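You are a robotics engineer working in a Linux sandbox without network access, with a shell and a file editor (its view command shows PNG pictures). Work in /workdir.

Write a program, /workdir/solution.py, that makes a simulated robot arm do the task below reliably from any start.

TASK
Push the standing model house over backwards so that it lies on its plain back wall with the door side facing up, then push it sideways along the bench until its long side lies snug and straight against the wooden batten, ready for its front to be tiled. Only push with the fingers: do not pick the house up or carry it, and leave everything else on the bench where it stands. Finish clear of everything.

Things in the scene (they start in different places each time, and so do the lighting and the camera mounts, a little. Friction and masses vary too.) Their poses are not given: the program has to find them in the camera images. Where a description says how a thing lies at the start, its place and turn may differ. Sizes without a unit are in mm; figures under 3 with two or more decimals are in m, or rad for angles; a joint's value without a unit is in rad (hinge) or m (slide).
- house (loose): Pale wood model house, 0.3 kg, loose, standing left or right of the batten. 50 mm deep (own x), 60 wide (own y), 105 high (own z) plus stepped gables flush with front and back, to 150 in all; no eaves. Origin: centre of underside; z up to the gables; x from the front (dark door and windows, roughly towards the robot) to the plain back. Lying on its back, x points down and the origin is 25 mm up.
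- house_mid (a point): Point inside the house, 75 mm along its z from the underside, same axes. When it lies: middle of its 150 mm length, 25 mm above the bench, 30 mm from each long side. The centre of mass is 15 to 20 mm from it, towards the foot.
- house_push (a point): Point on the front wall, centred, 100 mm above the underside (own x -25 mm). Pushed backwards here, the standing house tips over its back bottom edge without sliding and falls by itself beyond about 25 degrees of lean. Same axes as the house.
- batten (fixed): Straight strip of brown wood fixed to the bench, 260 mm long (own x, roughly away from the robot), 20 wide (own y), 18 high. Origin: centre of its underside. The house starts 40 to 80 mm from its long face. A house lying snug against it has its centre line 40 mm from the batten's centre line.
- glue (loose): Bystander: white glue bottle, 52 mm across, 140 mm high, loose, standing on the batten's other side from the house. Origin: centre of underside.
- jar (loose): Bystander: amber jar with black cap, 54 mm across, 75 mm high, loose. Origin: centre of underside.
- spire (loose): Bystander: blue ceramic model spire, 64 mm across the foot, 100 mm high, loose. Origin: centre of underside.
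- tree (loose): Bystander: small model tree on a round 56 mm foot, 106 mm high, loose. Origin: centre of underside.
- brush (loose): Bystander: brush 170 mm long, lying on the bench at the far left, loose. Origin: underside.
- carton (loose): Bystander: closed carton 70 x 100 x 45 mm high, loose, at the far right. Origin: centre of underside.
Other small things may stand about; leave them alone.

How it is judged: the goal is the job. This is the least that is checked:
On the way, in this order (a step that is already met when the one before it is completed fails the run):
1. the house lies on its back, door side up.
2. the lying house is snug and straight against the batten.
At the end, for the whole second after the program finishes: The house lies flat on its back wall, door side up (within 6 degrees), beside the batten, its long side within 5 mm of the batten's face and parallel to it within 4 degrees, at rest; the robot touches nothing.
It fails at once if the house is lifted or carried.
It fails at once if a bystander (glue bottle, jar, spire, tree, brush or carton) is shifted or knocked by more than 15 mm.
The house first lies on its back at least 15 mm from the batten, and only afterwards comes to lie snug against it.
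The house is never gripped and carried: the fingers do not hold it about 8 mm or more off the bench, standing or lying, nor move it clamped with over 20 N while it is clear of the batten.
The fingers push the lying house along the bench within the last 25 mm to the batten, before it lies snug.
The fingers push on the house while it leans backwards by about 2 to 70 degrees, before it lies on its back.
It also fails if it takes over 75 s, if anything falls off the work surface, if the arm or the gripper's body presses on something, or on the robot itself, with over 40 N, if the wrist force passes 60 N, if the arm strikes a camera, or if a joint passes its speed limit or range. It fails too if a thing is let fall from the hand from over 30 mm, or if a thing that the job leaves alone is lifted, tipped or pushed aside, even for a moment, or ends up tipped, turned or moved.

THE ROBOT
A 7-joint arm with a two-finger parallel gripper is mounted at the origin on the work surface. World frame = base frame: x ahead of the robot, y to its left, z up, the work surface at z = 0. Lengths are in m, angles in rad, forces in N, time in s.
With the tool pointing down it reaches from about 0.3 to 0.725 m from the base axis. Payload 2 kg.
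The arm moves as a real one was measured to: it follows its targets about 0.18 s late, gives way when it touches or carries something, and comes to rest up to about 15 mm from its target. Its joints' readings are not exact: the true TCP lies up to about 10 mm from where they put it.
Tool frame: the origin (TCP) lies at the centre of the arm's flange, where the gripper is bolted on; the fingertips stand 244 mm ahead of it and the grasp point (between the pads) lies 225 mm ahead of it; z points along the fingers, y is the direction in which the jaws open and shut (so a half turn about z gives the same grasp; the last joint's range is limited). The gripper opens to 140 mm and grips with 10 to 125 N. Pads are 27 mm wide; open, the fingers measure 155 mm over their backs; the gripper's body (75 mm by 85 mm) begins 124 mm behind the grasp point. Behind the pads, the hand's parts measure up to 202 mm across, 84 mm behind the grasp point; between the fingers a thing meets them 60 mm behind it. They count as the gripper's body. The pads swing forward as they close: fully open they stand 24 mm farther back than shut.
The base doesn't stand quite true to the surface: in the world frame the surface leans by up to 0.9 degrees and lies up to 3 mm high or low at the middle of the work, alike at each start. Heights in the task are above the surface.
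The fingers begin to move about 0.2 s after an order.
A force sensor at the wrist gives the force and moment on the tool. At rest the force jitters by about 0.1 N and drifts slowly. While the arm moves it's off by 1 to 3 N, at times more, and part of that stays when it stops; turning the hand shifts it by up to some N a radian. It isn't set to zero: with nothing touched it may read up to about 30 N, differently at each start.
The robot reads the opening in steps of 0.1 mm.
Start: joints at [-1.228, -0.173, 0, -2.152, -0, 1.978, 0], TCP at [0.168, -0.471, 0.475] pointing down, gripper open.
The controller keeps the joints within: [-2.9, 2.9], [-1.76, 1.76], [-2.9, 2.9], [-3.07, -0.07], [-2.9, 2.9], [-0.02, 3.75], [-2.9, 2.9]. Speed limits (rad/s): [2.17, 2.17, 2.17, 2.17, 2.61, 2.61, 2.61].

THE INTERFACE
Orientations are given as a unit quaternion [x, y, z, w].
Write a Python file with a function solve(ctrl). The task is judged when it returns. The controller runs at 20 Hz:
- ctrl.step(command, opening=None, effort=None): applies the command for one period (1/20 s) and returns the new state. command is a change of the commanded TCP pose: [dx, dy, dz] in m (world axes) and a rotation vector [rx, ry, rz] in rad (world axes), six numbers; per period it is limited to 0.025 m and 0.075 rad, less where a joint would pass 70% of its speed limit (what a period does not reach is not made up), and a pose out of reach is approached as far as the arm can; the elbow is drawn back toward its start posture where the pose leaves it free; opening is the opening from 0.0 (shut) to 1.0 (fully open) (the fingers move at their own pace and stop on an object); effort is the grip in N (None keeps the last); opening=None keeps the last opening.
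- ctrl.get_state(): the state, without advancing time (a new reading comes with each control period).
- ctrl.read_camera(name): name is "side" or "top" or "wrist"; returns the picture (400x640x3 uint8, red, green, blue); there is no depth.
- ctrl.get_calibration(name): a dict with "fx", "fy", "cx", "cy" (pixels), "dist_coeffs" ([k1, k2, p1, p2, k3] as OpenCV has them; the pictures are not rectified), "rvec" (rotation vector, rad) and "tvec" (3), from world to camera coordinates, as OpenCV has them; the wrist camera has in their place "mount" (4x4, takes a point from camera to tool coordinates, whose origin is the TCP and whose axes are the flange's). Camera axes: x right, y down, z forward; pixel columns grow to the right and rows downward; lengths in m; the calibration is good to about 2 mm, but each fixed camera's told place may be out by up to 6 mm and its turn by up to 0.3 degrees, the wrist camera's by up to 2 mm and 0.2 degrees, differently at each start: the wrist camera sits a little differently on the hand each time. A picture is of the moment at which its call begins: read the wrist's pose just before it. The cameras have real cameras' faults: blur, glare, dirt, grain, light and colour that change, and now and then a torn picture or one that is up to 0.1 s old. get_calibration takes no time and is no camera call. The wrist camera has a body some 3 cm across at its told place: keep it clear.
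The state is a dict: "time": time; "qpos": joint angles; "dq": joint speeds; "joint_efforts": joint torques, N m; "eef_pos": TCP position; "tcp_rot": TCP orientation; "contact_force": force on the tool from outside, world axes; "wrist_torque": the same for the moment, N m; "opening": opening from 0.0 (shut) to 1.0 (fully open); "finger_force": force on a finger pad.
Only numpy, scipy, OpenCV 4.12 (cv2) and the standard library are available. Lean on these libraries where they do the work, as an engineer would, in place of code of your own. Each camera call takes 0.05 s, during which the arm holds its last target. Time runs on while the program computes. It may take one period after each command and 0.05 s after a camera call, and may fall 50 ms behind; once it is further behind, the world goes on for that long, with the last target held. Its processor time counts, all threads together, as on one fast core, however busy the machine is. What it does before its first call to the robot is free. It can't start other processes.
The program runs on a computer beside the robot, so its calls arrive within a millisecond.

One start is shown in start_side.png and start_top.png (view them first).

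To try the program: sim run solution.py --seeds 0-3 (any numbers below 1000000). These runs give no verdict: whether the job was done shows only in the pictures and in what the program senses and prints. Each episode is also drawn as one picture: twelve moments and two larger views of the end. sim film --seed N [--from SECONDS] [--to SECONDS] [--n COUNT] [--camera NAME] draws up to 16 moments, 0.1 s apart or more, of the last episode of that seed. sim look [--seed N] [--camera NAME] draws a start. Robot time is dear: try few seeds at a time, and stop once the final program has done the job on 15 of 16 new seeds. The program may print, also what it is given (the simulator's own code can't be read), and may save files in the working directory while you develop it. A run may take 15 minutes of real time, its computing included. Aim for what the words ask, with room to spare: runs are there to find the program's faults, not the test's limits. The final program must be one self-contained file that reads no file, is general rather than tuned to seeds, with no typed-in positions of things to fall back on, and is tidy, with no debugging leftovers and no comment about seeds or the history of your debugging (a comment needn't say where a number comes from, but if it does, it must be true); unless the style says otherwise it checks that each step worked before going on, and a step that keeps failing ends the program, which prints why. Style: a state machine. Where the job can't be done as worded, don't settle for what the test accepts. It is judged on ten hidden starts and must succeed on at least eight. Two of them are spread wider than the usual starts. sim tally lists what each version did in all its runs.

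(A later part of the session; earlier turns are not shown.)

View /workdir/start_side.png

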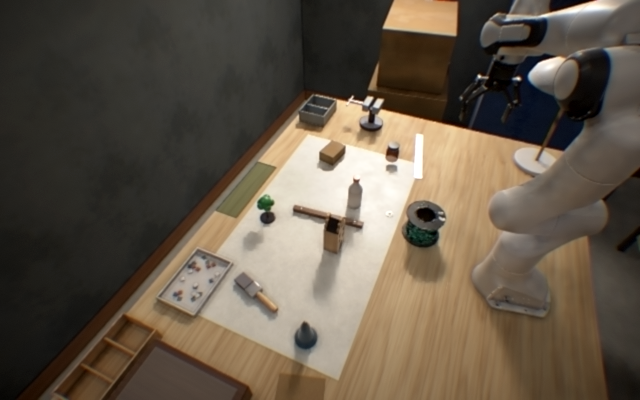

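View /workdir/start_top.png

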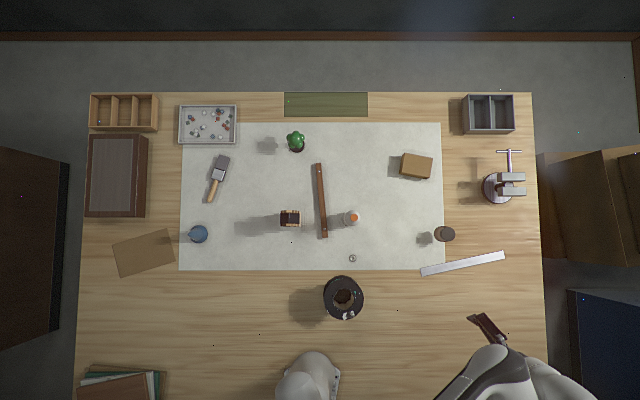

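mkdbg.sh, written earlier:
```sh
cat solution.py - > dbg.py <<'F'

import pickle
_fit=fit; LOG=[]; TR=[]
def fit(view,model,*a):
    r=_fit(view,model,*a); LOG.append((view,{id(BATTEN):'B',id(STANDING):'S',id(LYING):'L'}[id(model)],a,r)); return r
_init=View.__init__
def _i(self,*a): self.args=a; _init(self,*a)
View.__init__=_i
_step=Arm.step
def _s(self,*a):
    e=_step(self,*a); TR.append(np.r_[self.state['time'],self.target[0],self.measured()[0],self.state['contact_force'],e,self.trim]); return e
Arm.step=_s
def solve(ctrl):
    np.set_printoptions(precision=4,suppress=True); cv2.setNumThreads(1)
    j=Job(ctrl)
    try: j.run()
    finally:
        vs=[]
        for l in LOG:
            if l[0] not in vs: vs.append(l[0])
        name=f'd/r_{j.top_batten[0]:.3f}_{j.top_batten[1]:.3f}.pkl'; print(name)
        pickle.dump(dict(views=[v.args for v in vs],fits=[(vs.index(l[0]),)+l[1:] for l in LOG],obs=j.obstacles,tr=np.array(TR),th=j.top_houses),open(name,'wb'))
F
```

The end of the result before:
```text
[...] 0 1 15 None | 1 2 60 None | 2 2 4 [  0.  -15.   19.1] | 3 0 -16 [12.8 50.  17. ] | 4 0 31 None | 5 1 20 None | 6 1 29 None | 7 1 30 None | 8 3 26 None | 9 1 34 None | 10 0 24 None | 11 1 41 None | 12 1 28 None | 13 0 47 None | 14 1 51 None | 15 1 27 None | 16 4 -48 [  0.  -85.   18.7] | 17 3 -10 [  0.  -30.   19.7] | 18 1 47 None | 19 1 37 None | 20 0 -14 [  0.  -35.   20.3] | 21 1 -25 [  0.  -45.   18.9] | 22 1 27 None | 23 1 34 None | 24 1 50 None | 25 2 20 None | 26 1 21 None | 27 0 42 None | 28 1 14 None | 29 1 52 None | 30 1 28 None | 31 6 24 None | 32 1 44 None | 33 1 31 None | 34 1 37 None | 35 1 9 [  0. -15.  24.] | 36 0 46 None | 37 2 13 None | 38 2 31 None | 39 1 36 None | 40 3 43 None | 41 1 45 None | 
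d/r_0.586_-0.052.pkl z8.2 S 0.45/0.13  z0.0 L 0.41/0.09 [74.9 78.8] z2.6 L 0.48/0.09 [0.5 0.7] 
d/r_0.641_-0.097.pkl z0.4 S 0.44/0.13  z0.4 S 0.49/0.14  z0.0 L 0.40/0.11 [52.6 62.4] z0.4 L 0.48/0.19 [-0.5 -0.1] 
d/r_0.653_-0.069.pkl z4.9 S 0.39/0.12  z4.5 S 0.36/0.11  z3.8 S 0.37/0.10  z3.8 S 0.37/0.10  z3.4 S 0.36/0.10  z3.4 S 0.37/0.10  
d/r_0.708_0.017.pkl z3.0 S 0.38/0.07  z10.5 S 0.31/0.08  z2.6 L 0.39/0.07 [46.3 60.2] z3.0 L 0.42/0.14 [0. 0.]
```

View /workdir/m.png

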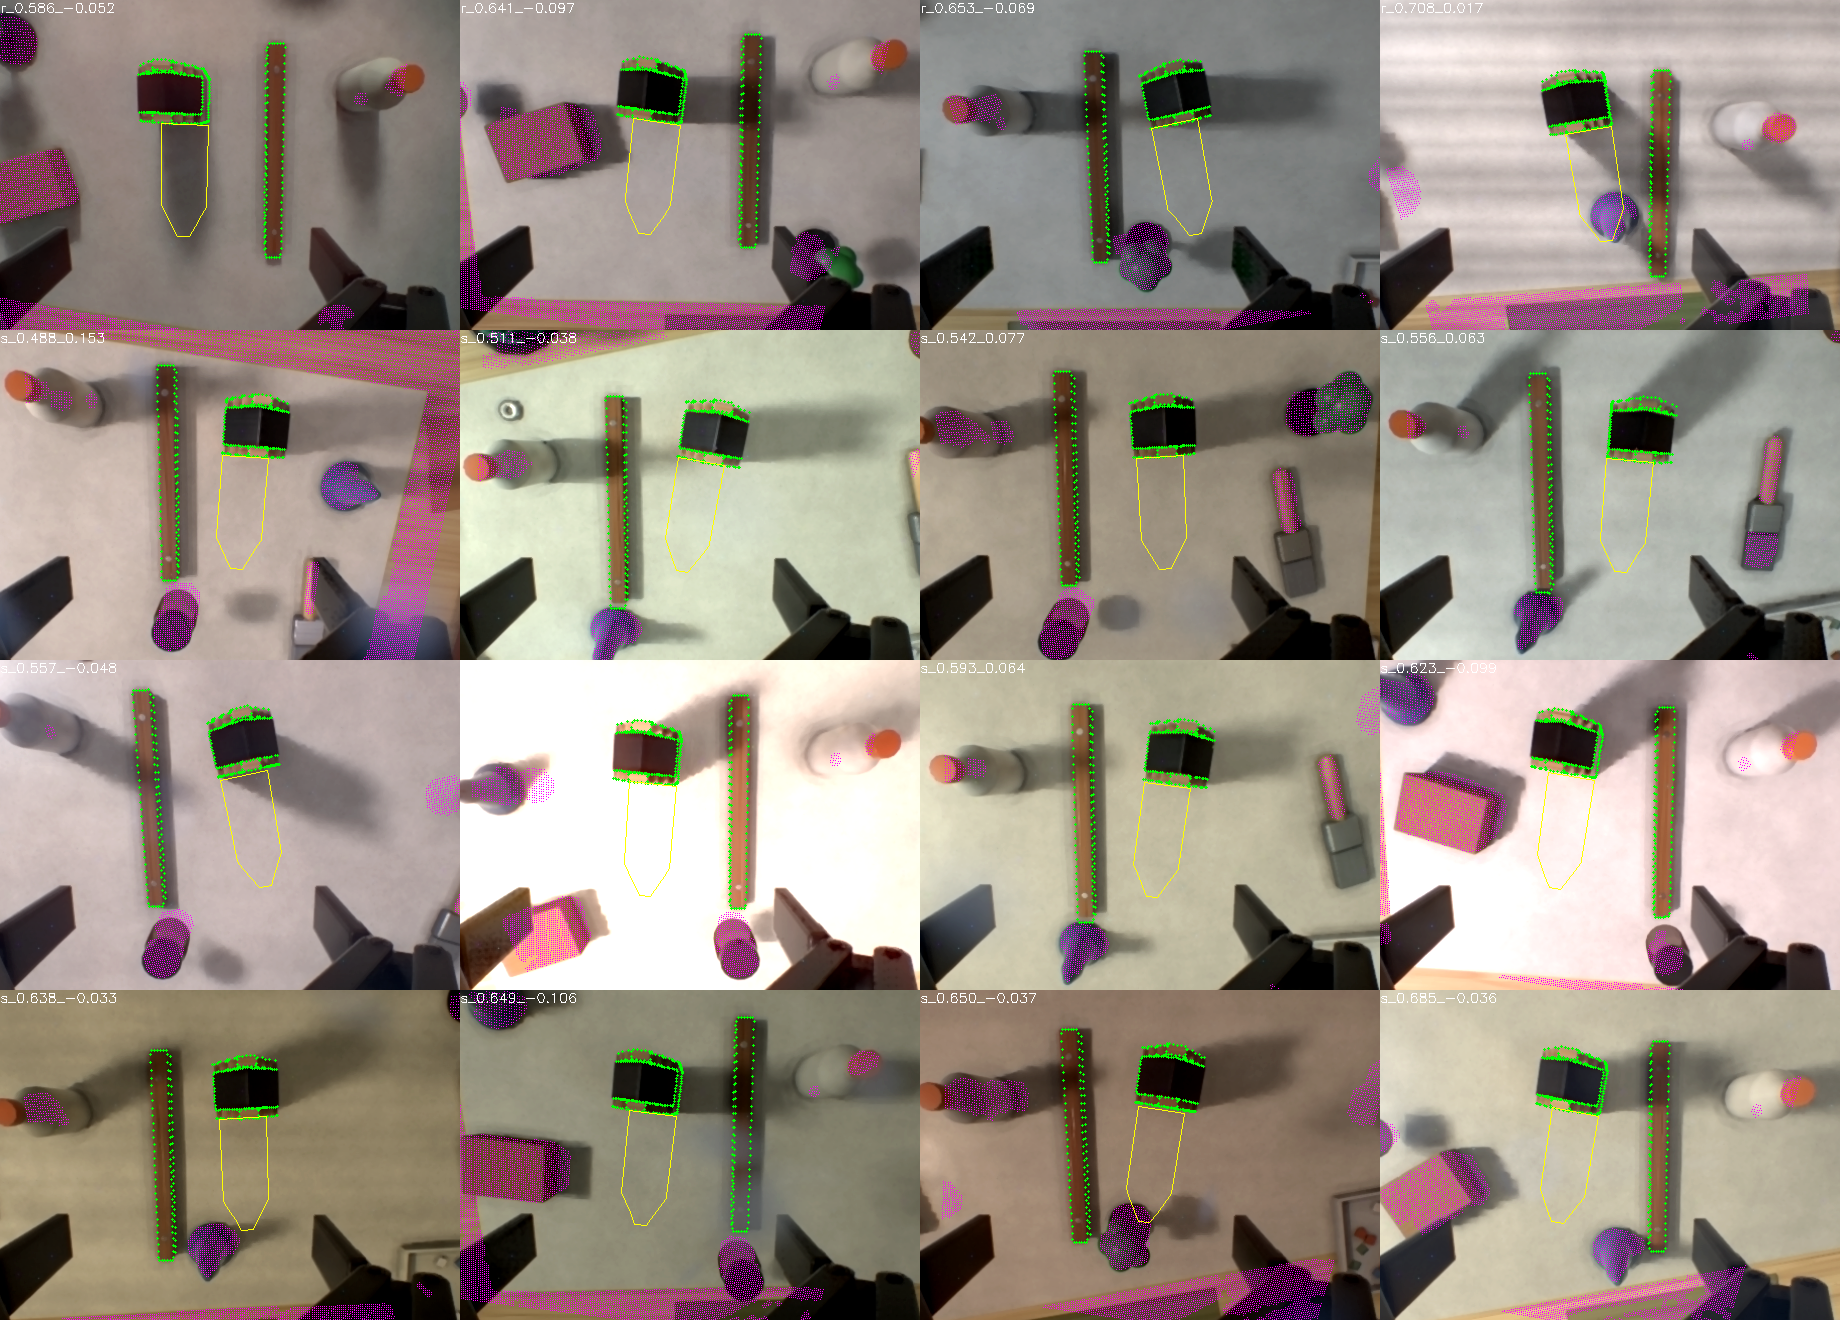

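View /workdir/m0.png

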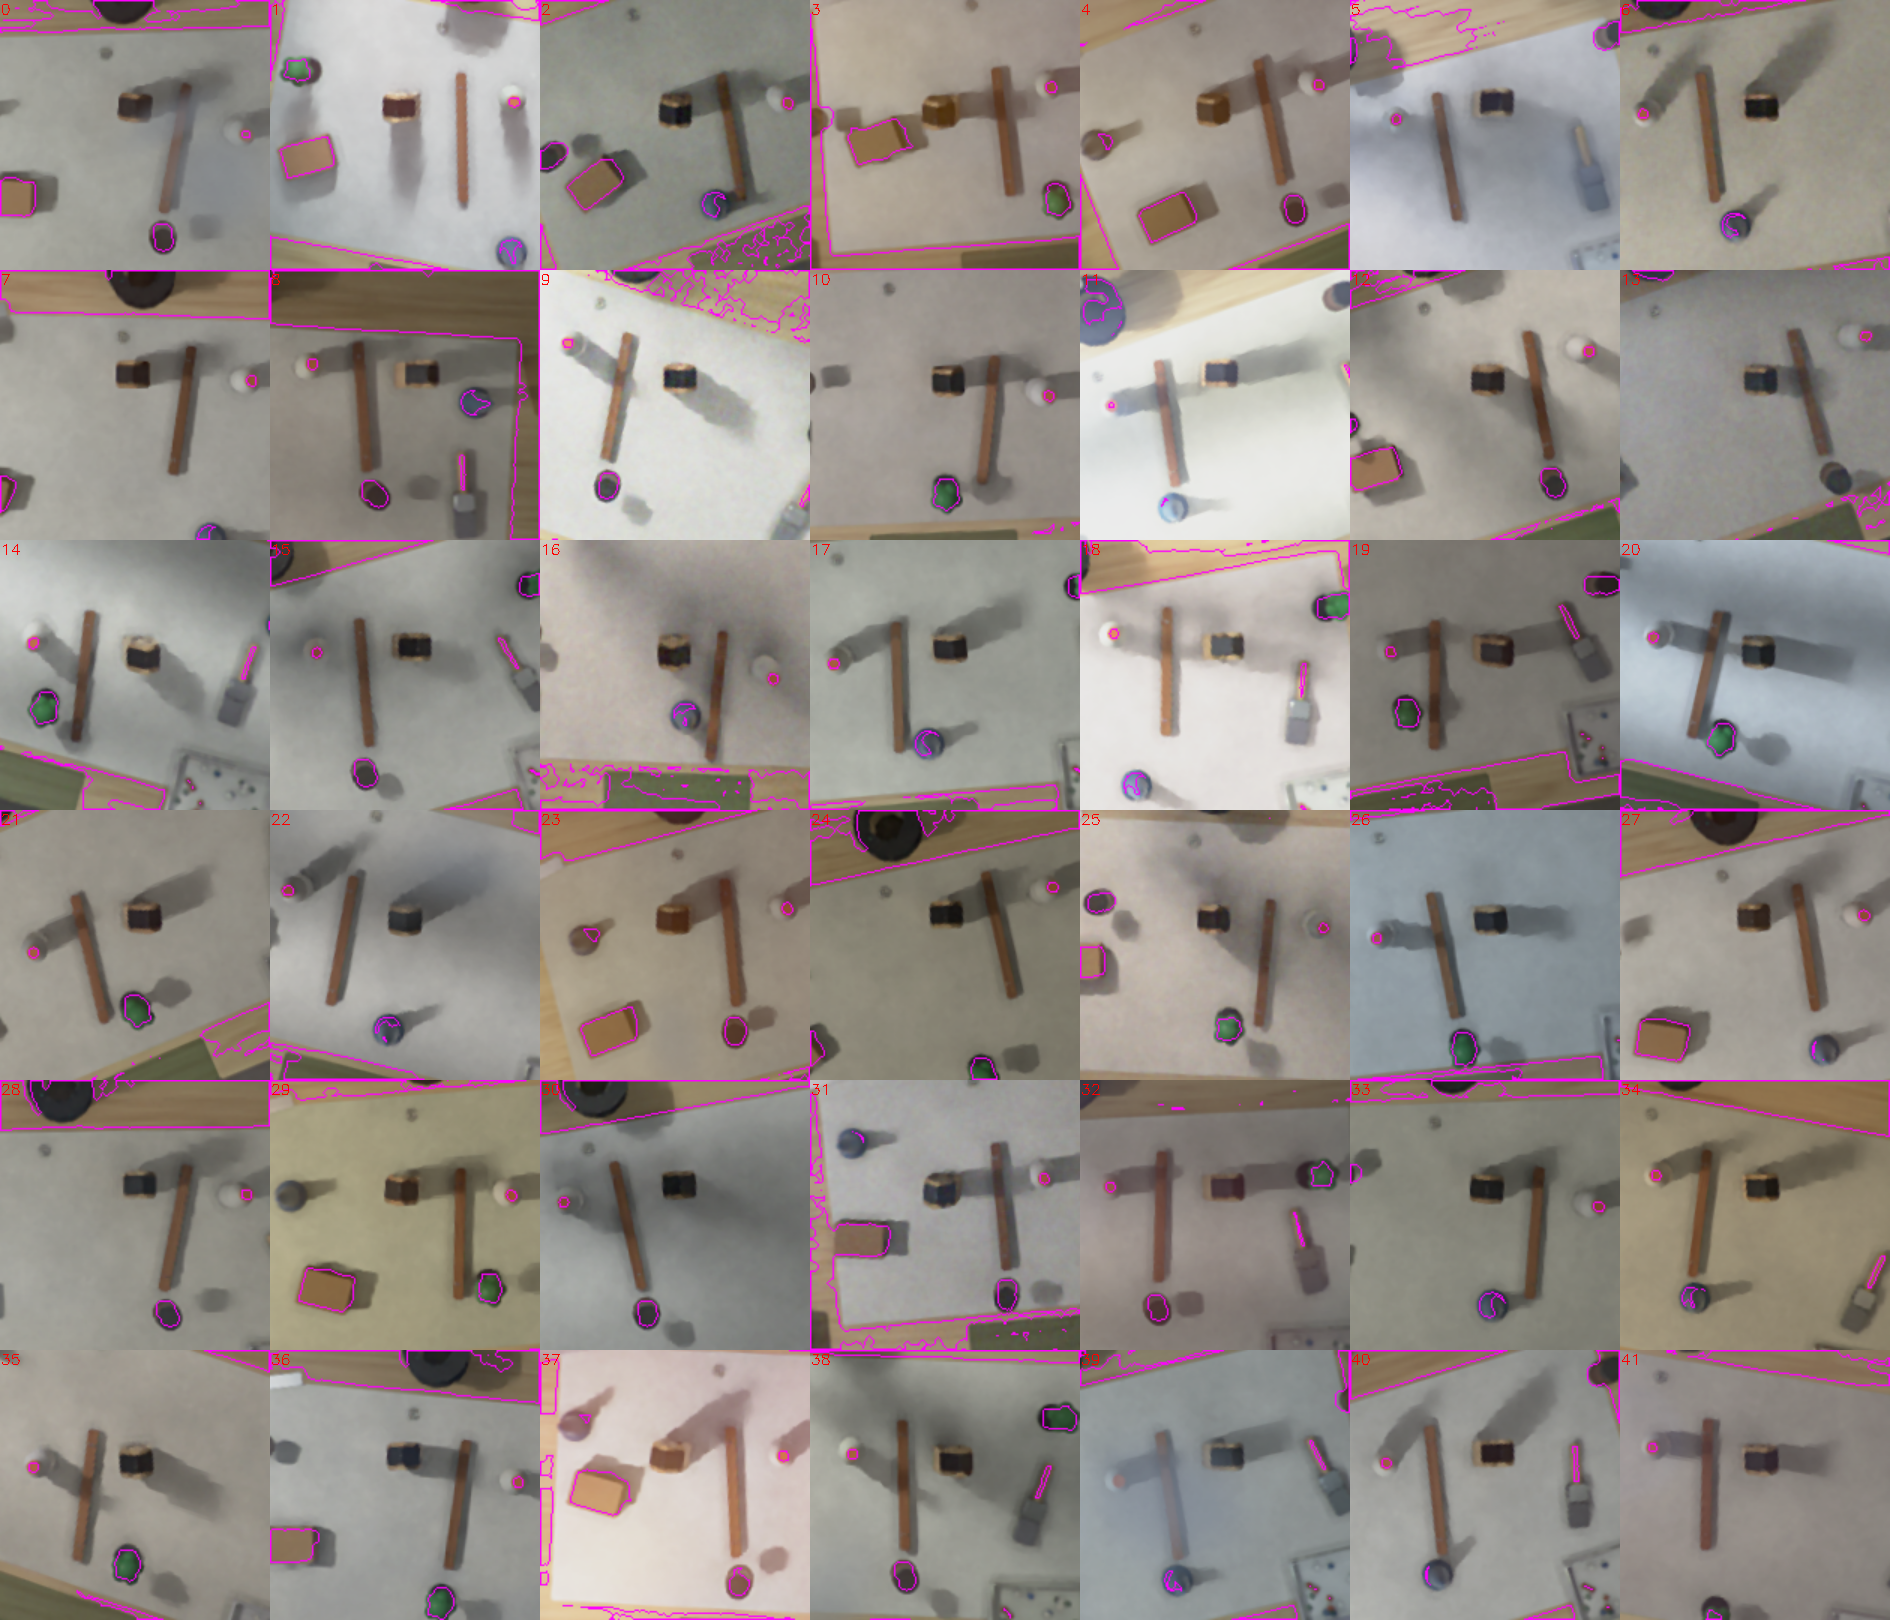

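```bash
cd /workdir; python3 - <<'E'
s=open('solution.py').read()
s=s.replace('''    # The ends count many times over: the length in the picture gives the bench's height.
    return Model([box((-a, a), (-b, b), (0, h))], [rim, rim + h * UP] + 6 * ends)''','''    ring = 3.5 * MM * np.array([heading(angle) for angle in np.linspace(0, 2 * np.pi, 7)])
    screws = [ring + (x, 0, h) for x in (-100 * MM, 100 * MM)]
    # Ends and screws count several times over: their spacing gives the bench's height.
    return Model([box((-a, a), (-b, b), (0, h))], [rim, rim + h * UP] + 4 * (ends + screws))''')
s=s.replace('''3 * MM * s if height else [0])
''','''3 * MM * s if height else [0])
            changes = changes[np.abs(pose[3] + changes[:, 3] - guess[3]) <= height + 1e-9]
''')
s=s.replace("span(height, 6 * MM)","span(height, 5 * MM)")
s=s.replace("fit(view, BATTEN, self.batten, 27 * MM, 3 * DEG, 6 * MM)","fit(view, BATTEN, np.r_[self.batten[:3], 0.0], 27 * MM, 3 * DEG, 10 * MM)")
s=s.replace("GOOD_MATCH = 0.3 ","GOOD_MATCH = 0.22")
open('solution.py','w').write(s)
E
sed -i 's/.052,.006)/.052,.01)/' rep.py t3.py; python3 rep.py d/[rs]_*.pkl; python3 t3.py | tail -4; mkdir d/old; mv d/[rs]_*.pkl d/old;  sh mkdbg.sh; sim run dbg.py --seeds 20-21;sim run dbg.py --seeds 8
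```

```text
d/r_0.586_-0.052.pkl z 1.4 0.50 0.48 [ -68.5 -112. ] [ -65.8 -113. ] room 62 None 0.26
d/r_0.641_-0.097.pkl z 0.0 0.50 0.44 [ -62.1 -111.4] [ -60.6 -113.1] room -16 [15.2 50.  18.5] 0.68
d/r_0.653_-0.069.pkl z 4.0 0.49 0.40 [-75.6  92.6] [-74.   89.4] room -17 [  0.  -35.   16.9] 0.54
d/r_0.708_0.017.pkl z 4.5 0.41 0.37 [-89.8 -91.8] [-90.  -95.9] room -48 [  0.  -90.   19.6] 0.56
d/s_0.488_0.153.pkl z 7.8 0.48 0.36 [-57.6  99.1] [-54.4  96.9] room 17 None 0.17
d/s_0.511_-0.038.pkl z 3.1 0.46 0.39 [-86.1 113.9] [-83.2 110.4] room 39 None 0.19
d/s_0.542_0.077.pkl z 7.2 0.52 0.47 [-64.9 114.4] [-63.9 112.1] room 30 None 0.18
d/s_0.556_0.063.pkl z 6.0 0.41 0.41 [-65.5 112.7] [-60.9 110.1] room 30 None 0.19
d/s_0.557_-0.048.pkl z 5.4 0.42 0.35 [-62.1 113.5] [-60.9 111.5] room 27 None 0.19
d/s_0.580_-0.081.pkl z 1.9 0.45 0.38 [ -62.4 -102. ] [ -61.8 -105.3] room 26 None 0.18
d/s_0.593_0.064.pkl z 6.1 0.47 0.38 [-69.2 109.6] [-64.  107.7] room 41 None 0.19
d/s_0.623_-0.099.pkl z 0.5 0.37 0.37 [ -81.3 -110.1] [ -77.6 -112.6] room -8 [16.3 40.  23.2] 0.53
d/s_0.638_-0.033.pkl z 6.1 0.42 0.51 [-84.   99.9] [-75.6  99.5] room -8 [  0.  -25.   17.3] 0.49
d/s_0.649_-0.106.pkl z 0.0 0.34 0.47 [ -51.3 -106.5] [ -50.7 -109.5] room 21 None 0.17
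d/s_0.650_-0.037.pkl z 4.6 0.48 0.52 [-66.7 115. ] [-64.2 109.5] room -27 [  0.  -45.   17.3] 0.56
d/s_0.685_-0.036.pkl z 0.8 0.37 0.41 [-80.2 -97.2] [ -79.2 -102.2] room 8 [  0.  -15.   22.6] 0.53
d/r_0.586_-0.052.pkl z1.4 S 0.49/0.13  z0.2 L 0.41/0.09 [74.7 78.7] z0.5 L 0.47/0.09 [-0.7 -0. ] 
d/r_0.641_-0.097.pkl z0.0 S 0.44/0.13  z0.4 S 0.49/0.14  z0.2 L 0.40/0.11 [51.8 61.5] z0.4 L 0.48/0.19 [-0.6 -0.5] 
d/r_0.653_-0.069.pkl z4.2 S 0.40/0.12  z3.9 S 0.37/0.11  z4.2 S 0.36/0.10  z4.1 S 0.36/0.10  z4.0 S 0.36/0.10  z4.2 S 0.36/0.10  
d/r_0.708_0.017.pkl z4.5 S 0.37/0.07  z5.1 S 0.33/0.08  z3.6 L 0.39/0.07 [45.9 59.9] z3.6 L 0.42/0.14 [-0.6 -0.4] 
seed 20: ran (38.63 s, 1.38 s of it while the program computed)
  peaks (forces smoothed over 0.04 s; joint_speed as a share of its limit): {'wrist_N': 8.41, 'joint_speed': 0.5}
  printed:
    DBG batten 4.55 [ 0.6611 -0.0777 -0.0029  0.0041] 0.4949802
    standing house: match 0.39, room to fall -19 mm
    sliding it -40 mm, turning it 0 deg
    DBG low 10.0167 [0.0003 0.     0.0013] [0.2475 0.2185 0.1949] 0.24285714285714285
    DBG batten 14.5667 [ 0.6603 -0.0791 -0.0029  0.0047] 0.49465024
    standing house: match 0.38, room to fall 22 mm
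    DBG low 19.1417 [ 0.     -0.0002  0.0015] [0.4051 0.1537 0.0192] 0.0
    DBG batten 25.0417 [ 0.6597 -0.0762  0.0003  0.0067] 0.51437855
    lying house: match 0.42, gap 51.7 to 72.3 mm, 11.3 deg off parallel
    DBG low 30.275 [ 0.0004 -0.0007  0.0011] [-0.4945 -0.0361  0.1387] 0.4714285714285714
    DBG True -0.00555374956017908 0.00722448979591836 [-1.4042  8.0523 -1.5288]
    DBG batten 36.525 [ 0.6591 -0.0763  0.002   0.0059] 0.5261573
    lying house: match 0.46, gap 0.2 to 0.7 mm, -0.3 deg off parallel
    d/r_0.652_-0.070.pkl
seed 21: ran (39.2 s, 1.7 s of it while the program computed)
  peaks (forces smoothed over 0.04 s; joint_speed as a share of its limit): {'wrist_N': 7.39, 'joint_speed': 0.44}
  printed:
    DBG batten 4.7583 [ 0.6532 -0.0544 -0.1924  0.0044] 0.48413527
    standing house: match 0.52, room to fall -27 mm
    sliding it -45 mm, turning it 0 deg
    DBG low 10.0667 [0.0003 0.     0.0013] [-0.026  -0.1622  0.0144] 0.24285714285714285
    DBG batten 14.7167 [ 0.6526 -0.0558 -0.1924  0.0053] 0.4852659
    standing house: match 0.50, room to fall 17 mm
    DBG low 19.4167 [0.0001 0.     0.0014] [ 0.1513 -0.1377  0.1367] 0.0
    DBG batten 25.9167 [ 0.6514 -0.0554 -0.1892  0.0058] 0.5012804
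    lying house: match 0.39, gap 54.5 to 75.1 mm, -11.3 deg off parallel
    DBG low 30.9583 [ 0.0004 -0.0008  0.0011] [ 0.2266 -0.1537 -0.0409] 0.4714285714285714
    DBG True -0.006555579178421811 0.005755102040816307 [ 0.7471  7.6312 -0.9605]
    DBG batten 37.1583 [ 0.6508 -0.0554 -0.1892  0.0056] 0.54176545
    lying house: match 0.50, gap 0.1 to 0.7 mm, -0.3 deg off parallel
    d/r_0.651_-0.036.pkl
seed 20 drawn, picture: /workdir/pics/film_21_20.png
seed 21 drawn, picture: /workdir/pics/film_21_21.png
2 run
seed 8: ran (27.57 s, 1.02 s of it while the program computed)
  peaks (forces smoothed over 0.04 s; joint_speed as a share of its limit): {'wrist_N': 8.0, 'joint_speed': 0.39}
  printed:
    DBG batten 5.0833 [0.5002 0.1494 0.116  0.0069] 0.48595262
    standing house: match 0.36, room to fall 17 mm
    DBG low 8.8417 [0.0004 0.0007 0.0012] [ 0.0276  0.1761 -0.0134] 0.0
    DBG batten 15.1417 [0.4983 0.1514 0.116  0.0076] 0.47042736
    lying house: match 0.38, gap 53.2 to 58.8 mm, -3.0 deg off parallel
    DBG low 19.7917 [ 0.0006 -0.0001  0.0012] [-0.2362  0.0792  0.2564] 0.4714285714285714
    DBG True -0.005228327114451536 0.006749999999999992 [-1.2728  7.4538 -0.6376]
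    DBG batten 25.5917 [0.4982 0.1512 0.1192 0.0066] 0.5103647
    lying house: match 0.45, gap 0.1 to 0.2 mm, -0.0 deg off parallel
    d/r_0.488_0.153.pkl
seed 8 drawn, picture: /workdir/pics/film_22_8.png
1 run
```

```bash
cd /workdir; python3 - <<'E'
s=open('solution.py').read()
a=s.index('    def push(self):');b=s.index('    # ---- actions that')
s=s[:a]+'''    def push(self):
        """Pushes the lying house with both fingers until the batten stops it."""
        start = push_start(self.batten, self.house)
        if clearance(self.obstacles, finger_outline(start, PUSH_OPENING)) < 0:
            raise StepFailed("there is no room for the fingers beside the house")
        _, left, _ = to_local(self.batten, start[[0, 1, 3]])
        stroke = abs(left) - BATTEN_HALF_WIDTH - 2 * HALF_WIDTH - PAD_HALF_WIDTH
        along = to_local(self.batten, start[[0, 1, 3]])[0] - PUSH_CENTRE

        # The error of the joint readings changes with height, so look again from close by.
        self.lower(start, CLOSE_LOOK_HEIGHT, PUSH_OPENING, start[2] + np.pi, PUSH_LEAN)
        house, match = fit(self.wrist_view(), LYING, self.house, 15 * MM, 2 * DEG)
        if match < GOOD_MATCH:
            raise StepFailed("the wrist camera lost the house on the way down")
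        correction = to_world(house, [PUSH_CENTRE, 0, 0]) - to_world(self.house, [PUSH_CENTRE, 0, 0])
        print("DBG corr", correction, match)
        self.arm.travel(self.arm.target[0] + correction)
        self.descend(self.arm.target[0] - (CLOSE_LOOK_HEIGHT - LOW_HEIGHT) * UP)

        tip, forward, rest = self.arm.target[0], heading(start[2]), self.arm.force()
        stopped = (self.arm.feel(tip + (stroke - 6 * MM) * forward, 0.035, PRESS_FORCE, rest)
                   or self.arm.feel(tip + (stroke + 30 * MM) * forward, 0.015, PRESS_FORCE, rest))
        self.arm.hold(0.2)
        print("DBG", stopped, (self.arm.measured()[0] - tip) @ forward - stroke, (self.arm.target[0] - tip) @ forward - stroke, self.arm.force() - rest)
        self.house = offset(self.batten, along, np.sign(left) * (BATTEN_HALF_WIDTH + HALF_WIDTH))
        self.withdraw(start)
        if not stopped:
            print("the fingers did not feel the batten stop the house")
        return "inspect"

'''+s[b:]
a=s.index('    def look(self');b=s.index('    def measure_batten')
s=s[:a]+'''    def wrist_view(self):
        calibration = self.ctrl.get_calibration("wrist")
        mount = np.asarray(calibration["mount"])
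        state = self.ctrl.get_state()
        axes = Rotation.from_quat(state["tcp_rot"]).as_matrix()
        return View(self.picture("wrist"), calibration, axes @ mount[:3, :3],
                    state["eef_pos"] + axes @ mount[:3, 3], FINGER_PIXELS)

    def look(self, pose, height):
        """Takes a wrist view from straight above a pose, with tool x along its yaw."""
        rotation = hand_rotation(pose[2])
        camera = np.asarray(self.ctrl.get_calibration("wrist")["mount"])[:3, 3]
        flange = to_world(pose, height * UP) - rotation.apply(camera)
        flange[:2] *= min(1.0, REACH / np.linalg.norm(flange[:2]))
        self.arm.opening = 1.0
        self.arm.travel(flange - FINGER_LENGTH * UP, rotation)
        self.arm.hold(0.6)
        self.arm.await_fingers()
        return self.wrist_view()

'''+s[b:]
s=s.replace('''        self.arm.settle()
        rest = self.arm.force()
        if (self.arm.feel(tip + 15 * MM * UP, 0.09, 8.0, rest)
                or self.arm.feel(tip, 0.035, 8.0, rest)):''','''        self.arm.await_fingers()
        self.descend(tip)

    def descend(self, tip):
        self.arm.settle()
        rest = self.arm.force()
        if (self.arm.feel(tip + 15 * MM * UP, 0.09, BUMP_FORCE, rest)
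                or self.arm.feel(tip, 0.035, BUMP_FORCE, rest)):''')
s=s.replace("speed, 10.0, self.arm.force())","speed, BUMP_FORCE, self.arm.force())")
s=s.replace("        tool_yaw = (tool_yaw + np.pi) % (2 * np.pi) - np.pi\n","")
s=s.replace('''    def settle(self):''','''    def await_fingers(self):
        for _ in range(50):
            if abs(self.state["opening"] - self.opening) < 0.02:
                return
            self.hold(PERIOD)
        raise StepFailed("the fingers do not reach their opening")

    def settle(self):''')
s=s.replace("PRESS_FORCE = 6.0\n","PRESS_FORCE = 6.0             # tells that the house has met the batten\nBUMP_FORCE = 8.0              # tells that the fingers have met something they should not\n")
s=s.replace("SLIDE_LEAN, PUSH_LEAN","CLOSE_LOOK_HEIGHT = 65 * MM   # just above the lying house\nSLIDE_LEAN, PUSH_LEAN",1).replace("SLIDE_OPENING = 34","SLIDE_OPENING = 30")
open('solution.py','w').write(s)
E
python3 num.py d/r_*.pkl; mv d/r_*.pkl d/old; sh mkdbg.sh; sim run dbg.py --seeds 37;sim run dbg.py --seeds 14; python3 num.py d/r_*.pkl; python3 show.py d/r_*.pkl
```

View /workdir/m.png

```text
d/r_0.488_0.153.pkl
  S in batten [-57.6  99.1] -3.2 vs guess [-2.5  2.4] 0.6 0.36
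  L in batten [-26.2  98.8] -3.0 vs guess [6.4 1.4] 0.2 0.38
  L in batten [-27.3  40.2] -0.0 vs guess [-1.1  0.1] -0.0 0.45
  final clearance 16.8
d/r_0.651_-0.036.pkl
  S in batten [-66.4 115. ] -9.8 vs guess [-2.9  3.4] 2.2 0.52
  S in batten [-110.5  118.7] -9.5 vs guess [ 0.9 -3.9] 0.2 0.5
  L in batten [-77.3 114.5] -11.3 vs guess [8.1 1. ] -1.7 0.39
  L in batten [-75.7  40.7] -0.3 vs guess [2.7 0.7] -0.3 0.5
  final clearance 12.8
d/r_0.652_-0.070.pkl
  S in batten [-75.2  92.3] 12.0 vs guess [0.2 3.4] -1.0 0.39
  S in batten [-116.8   86.3] 12.1 vs guess [-1.9  2.7] 0.2 0.38
  L in batten [-86.4  91.1] 11.3 vs guess [ 5.4 -1.9] -0.8 0.42
  L in batten [-96.8  40.7] -0.3 vs guess [-9.4  0.5] -0.3 0.46
  final clearance 30.7
seed 37: ran (43.19 s, 1.59 s of it while the program computed)
  peaks (forces smoothed over 0.04 s; joint_speed as a share of its limit): {'wrist_N': 8.27, 'joint_speed': 0.46}
  printed:
    DBG batten 3.9583 [ 0.6254 -0.1138  0.0819 -0.003 ] 0.35999635
    standing house: match 0.38, room to fall -8 mm
    sliding it -35 mm, turning it 11 deg
    DBG low 9.2417 [ 0.0003 -0.      0.0013] [ 0.2268 -0.2837  0.1611] 0.21428571428571427
    DBG batten 13.8417 [ 0.6249 -0.1144  0.0867 -0.0038] 0.3581009
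    standing house: match 0.41, room to fall 15 mm
    DBG low 18.6333 [-0.0001 -0.0006  0.0014] [-0.0516 -0.1554  0.0332] 0.0
    DBG batten 24.8333 [ 0.6249 -0.1147  0.0803 -0.003 ] 0.40037486
    lying house: match 0.40, gap 66.9 to 74.2 mm, 4.0 deg off parallel
    DBG low 30.05 [0.0004 0.0008 0.0012] [-0.1233  0.1928  0.1122] 0.4714285714285714
    DBG corr [-0.0002  0.0043  0.    ] 0.38372502
    DBG low 34.2 [-0.001   0.0004  0.0005] [-0.0833 -0.5503  0.3691] 0.4714285714285714
    DBG True 0.004354412026230353 0.016775510204081634 [ 0.2416 -7.9931  0.5346]
    DBG batten 41.2 [ 0.6251 -0.1139  0.082  -0.0013] 0.4063233
    lying house: match 0.42, gap -0.7 to -0.3 mm, -0.2 deg off parallel
    d/r_0.623_-0.099.pkl
seed 37 drawn, picture: /workdir/pics/film_23_37.png
1 run
seed 14: ran (31.53 s, 1.18 s of it while the program computed)
  peaks (forces smoothed over 0.04 s; joint_speed as a share of its limit): {'wrist_N': 7.47, 'joint_speed': 0.55}
  printed:
    DBG batten 5.225 [0.701  0.0299 0.1422 0.007 ] 0.47783184
    standing house: match 0.41, room to fall 46 mm
    DBG low 9.225 [0.0001 0.0009 0.001 ] [0.1082 0.3511 0.2902] 0.0
    DBG batten 15.225 [0.6981 0.0317 0.1469 0.0079] 0.47295573
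    lying house: match 0.37, gap 67.4 to 77.3 mm, 5.4 deg off parallel
    DBG low 20.1667 [0.0001 0.0001 0.0013] [0.0089 0.2084 0.1326] 0.4714285714285714
    DBG corr [-0.0018  0.005   0.    ] 0.39240822
    DBG low 22.6167 [0.0002 0.     0.0014] [ 0.0376 -0.1294  0.0054] 0.4714285714285714
    DBG True 0.0008316102507894274 0.013499999999999984 [-1.8325  7.2333 -0.8799]
    DBG batten 29.4167 [0.6978 0.0309 0.1486 0.0067] 0.53126436
    lying house: match 0.45, gap 0.2 to 0.6 mm, -0.2 deg off parallel
    d/r_0.688_0.047.pkl
seed 14 drawn, picture: /workdir/pics/film_24_14.png
1 run
d/r_0.623_-0.099.pkl
  S in batten [ -83.4 -110.8] -11.2 vs guess [-7.7  2.3] -6.8 0.38
  S in batten [-121.6 -110.6] -1.0 vs guess [-2.7 -0.3] -1.0 0.41
  L in batten [ -72.6 -114.1] 4.0 vs guess [23.3 -2. ] 5.0 0.4
  L in batten [ -72.4 -109.6] 3.8 vs guess [0.5 4.5] -0.2 0.38
  L in batten [-77.9 -39.3] -0.2 vs guess [-5.1  0.6] -0.2 0.42
  final clearance 86.5
d/r_0.688_0.047.pkl
  S in batten [-66.4 104.7] 5.9 vs guess [1.6 4.2] 0.4 0.41
  L in batten [-34.2 107.2] 5.4 vs guess [ 6.8 -0.9] -0.5 0.37
  L in batten [-35.1 112.1] 5.7 vs guess [-0.5  5. ] 0.3 0.39
  L in batten [-39.3  40.6] -0.2 vs guess [-4.9  0.5] -0.2 0.45
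  final clearance 48.3
```

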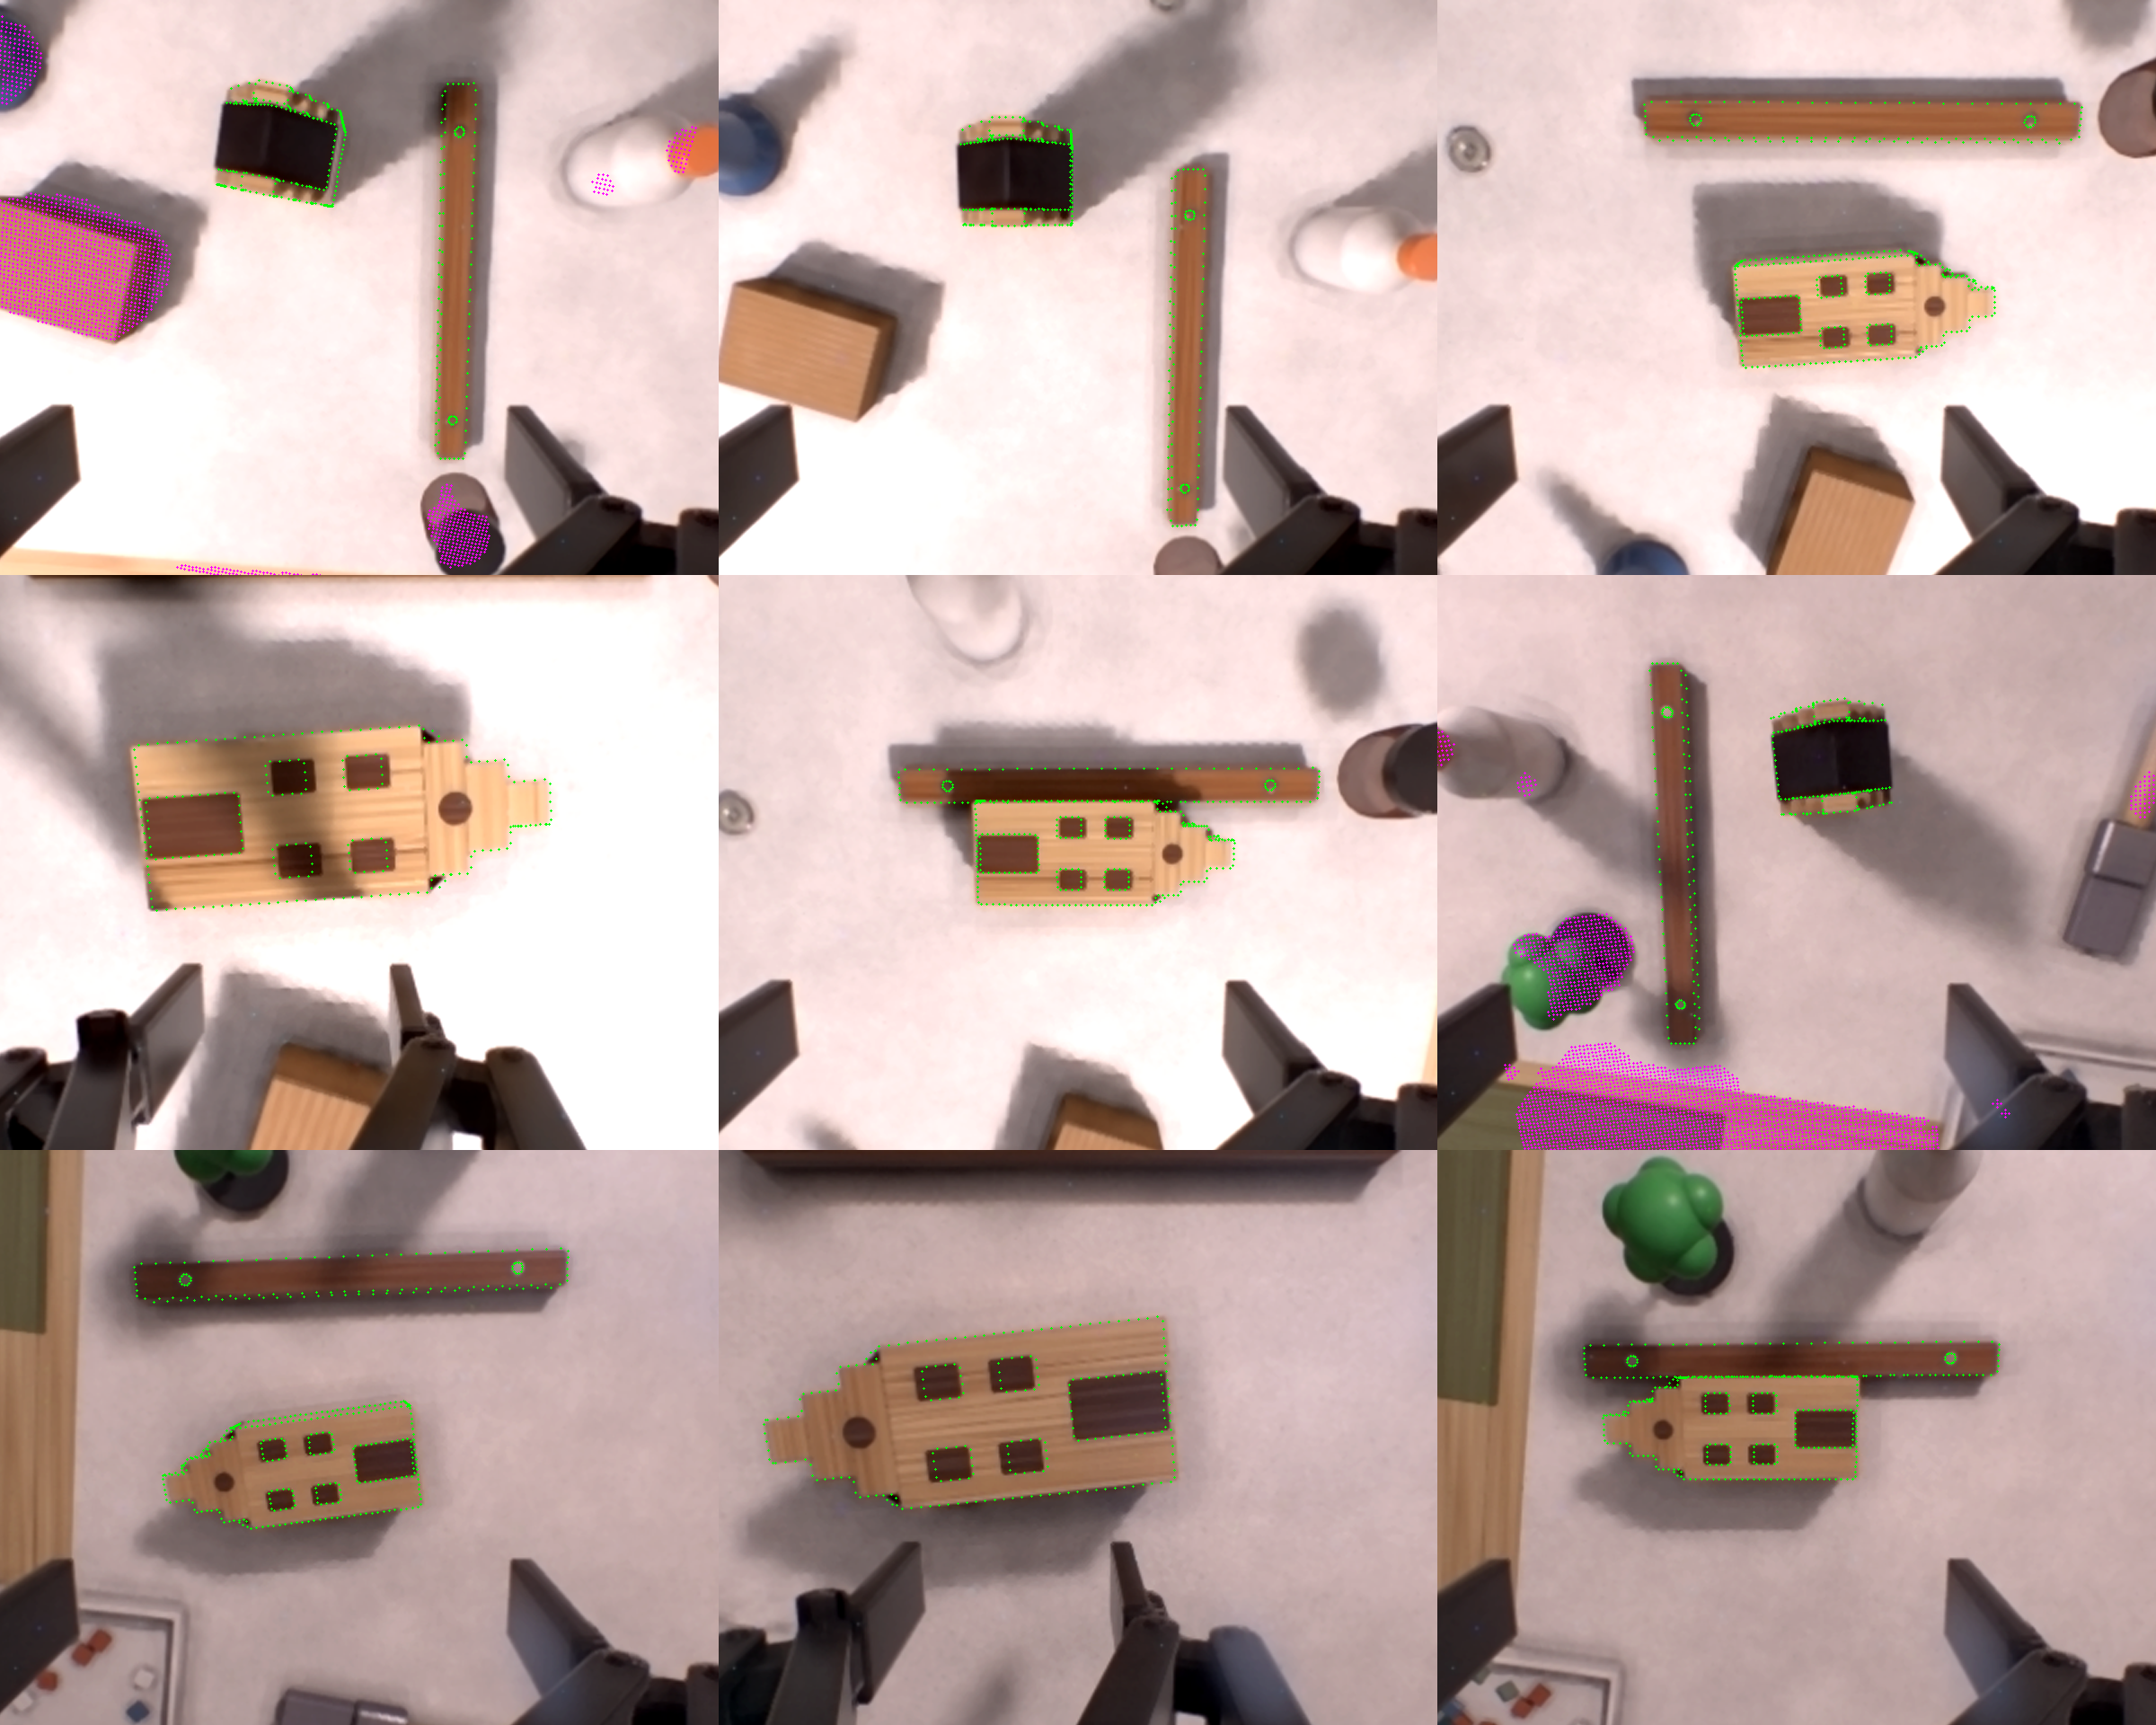

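```bash
cd /workdir; sim film --seed 37 --from 19.0 --to 20.8 --n 16 --camera side; python3 -c "
import pickle,numpy as np
np.set_printoptions(precision=4,suppress=True,linewidth=170)
t=pickle.load(open('d/r_0.623_-0.099.pkl','rb'))['tr'];print(t[(t[:,0]>18.5)&(t[:,0]<21.2)][::2,:10])"; ls -t pics | head -2
```

```text
picture: /workdir/pics/part_0_37.png
[[ 18.5333   0.4629  -0.2386   0.0962   0.4628  -0.2392   0.0978  -6.6859   9.9879 -10.7445]
 [ 18.6333   0.4629  -0.2386   0.0962   0.4628  -0.2392   0.0976  -6.7412   9.9164 -10.6947]
 [ 18.7333   0.4669  -0.2383   0.0962   0.4628  -0.2391   0.0973  -6.8376   9.5314 -10.586 ]
 [ 18.8333   0.4709  -0.238    0.0962   0.4633  -0.2387   0.0966  -7.2383   9.6553 -10.5888]
 [ 18.9333   0.4749  -0.2378   0.0962   0.4644  -0.2376   0.0955  -6.5715   9.6542 -10.853 ]
 [ 19.0333   0.4789  -0.2375   0.0962   0.4657  -0.2364   0.0943  -7.1857   9.9342 -11.2071]
 [ 19.1333   0.4829  -0.2372   0.0962   0.4679  -0.2355   0.0936  -7.2628  10.4197 -11.159 ]
 [ 19.2333   0.4869  -0.2369   0.0962   0.4721  -0.2359   0.0939  -7.2819  10.1189 -10.2978]
 [ 19.3333   0.4908  -0.2366   0.0962   0.4776  -0.237    0.0946  -7.8495  10.1276  -9.6762]
 [ 19.4333   0.4948  -0.2364   0.0962   0.4833  -0.2385   0.0952  -8.1685  10.0922 -10.4057]
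 [ 19.5333   0.4988  -0.2361   0.0962   0.4885  -0.2394   0.0957  -8.2557  10.0594 -10.3364]
 [ 19.6333   0.5028  -0.2358   0.0962   0.4932  -0.2397   0.0961  -8.0876  10.1665  -9.6293]
 [ 19.7333   0.5068  -0.2355   0.0962   0.4978  -0.2395   0.0965  -8.036    9.927  -10.0926]
 [ 19.8333   0.5108  -0.2353   0.0962   0.5023  -0.239    0.0968  -7.4427   9.7338  -9.6206]
 [ 19.9333   0.5148  -0.235    0.0962   0.507   -0.2382   0.0968  -7.0991   9.8     -9.1648]
 [ 20.0333   0.5188  -0.2347   0.0962   0.5117  -0.2373   0.0966  -7.3133   9.6227 -10.0815]
 [ 20.1333   0.5228  -0.2344   0.0962   0.5164  -0.2362   0.0964  -6.8004  10.2579 -10.1872]
 [ 20.2333   0.5268  -0.2342   0.0962   0.5208  -0.2351   0.096   -6.7984   9.7955 -10.4634]
 [ 20.3333   0.5308  -0.2339   0.0962   0.5249  -0.2343   0.0957  -6.796    9.7336 -10.4417]
 [ 20.4333   0.5347  -0.2336   0.0962   0.5288  -0.2335   0.0954  -6.5017  10.1888 -10.6375]
 [ 20.5333   0.5347  -0.2336   0.0962   0.5325  -0.2329   0.0951  -6.78     9.6832 -10.7801]
 [ 20.6333   0.5347  -0.2336   0.0962   0.535   -0.2326   0.0947  -6.8515  10.0479 -11.0814]
 [ 20.7333   0.5347  -0.2336   0.0962   0.5361  -0.2327   0.0944  -6.7385  10.0631 -10.9272]
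 [ 20.8333   0.5347  -0.2336   0.0962   0.5364  -0.2329   0.0943  -6.7318   9.8914 -11.2304]
 [ 20.9333   0.5347  -0.2336   0.0962   0.5364  -0.2329   0.0944  -6.9126   9.7524 -11.038 ]
 [ 21.0333   0.5347  -0.2336   0.0962   0.5365  -0.2329   0.0945  -6.8976   9.7704 -11.0469]
 [ 21.1333   0.5347  -0.2336   0.0962   0.5365  -0.2329   0.0945  -6.9957   9.8223 -10.8971]]
part_0_37.png
film_24_14.png
```

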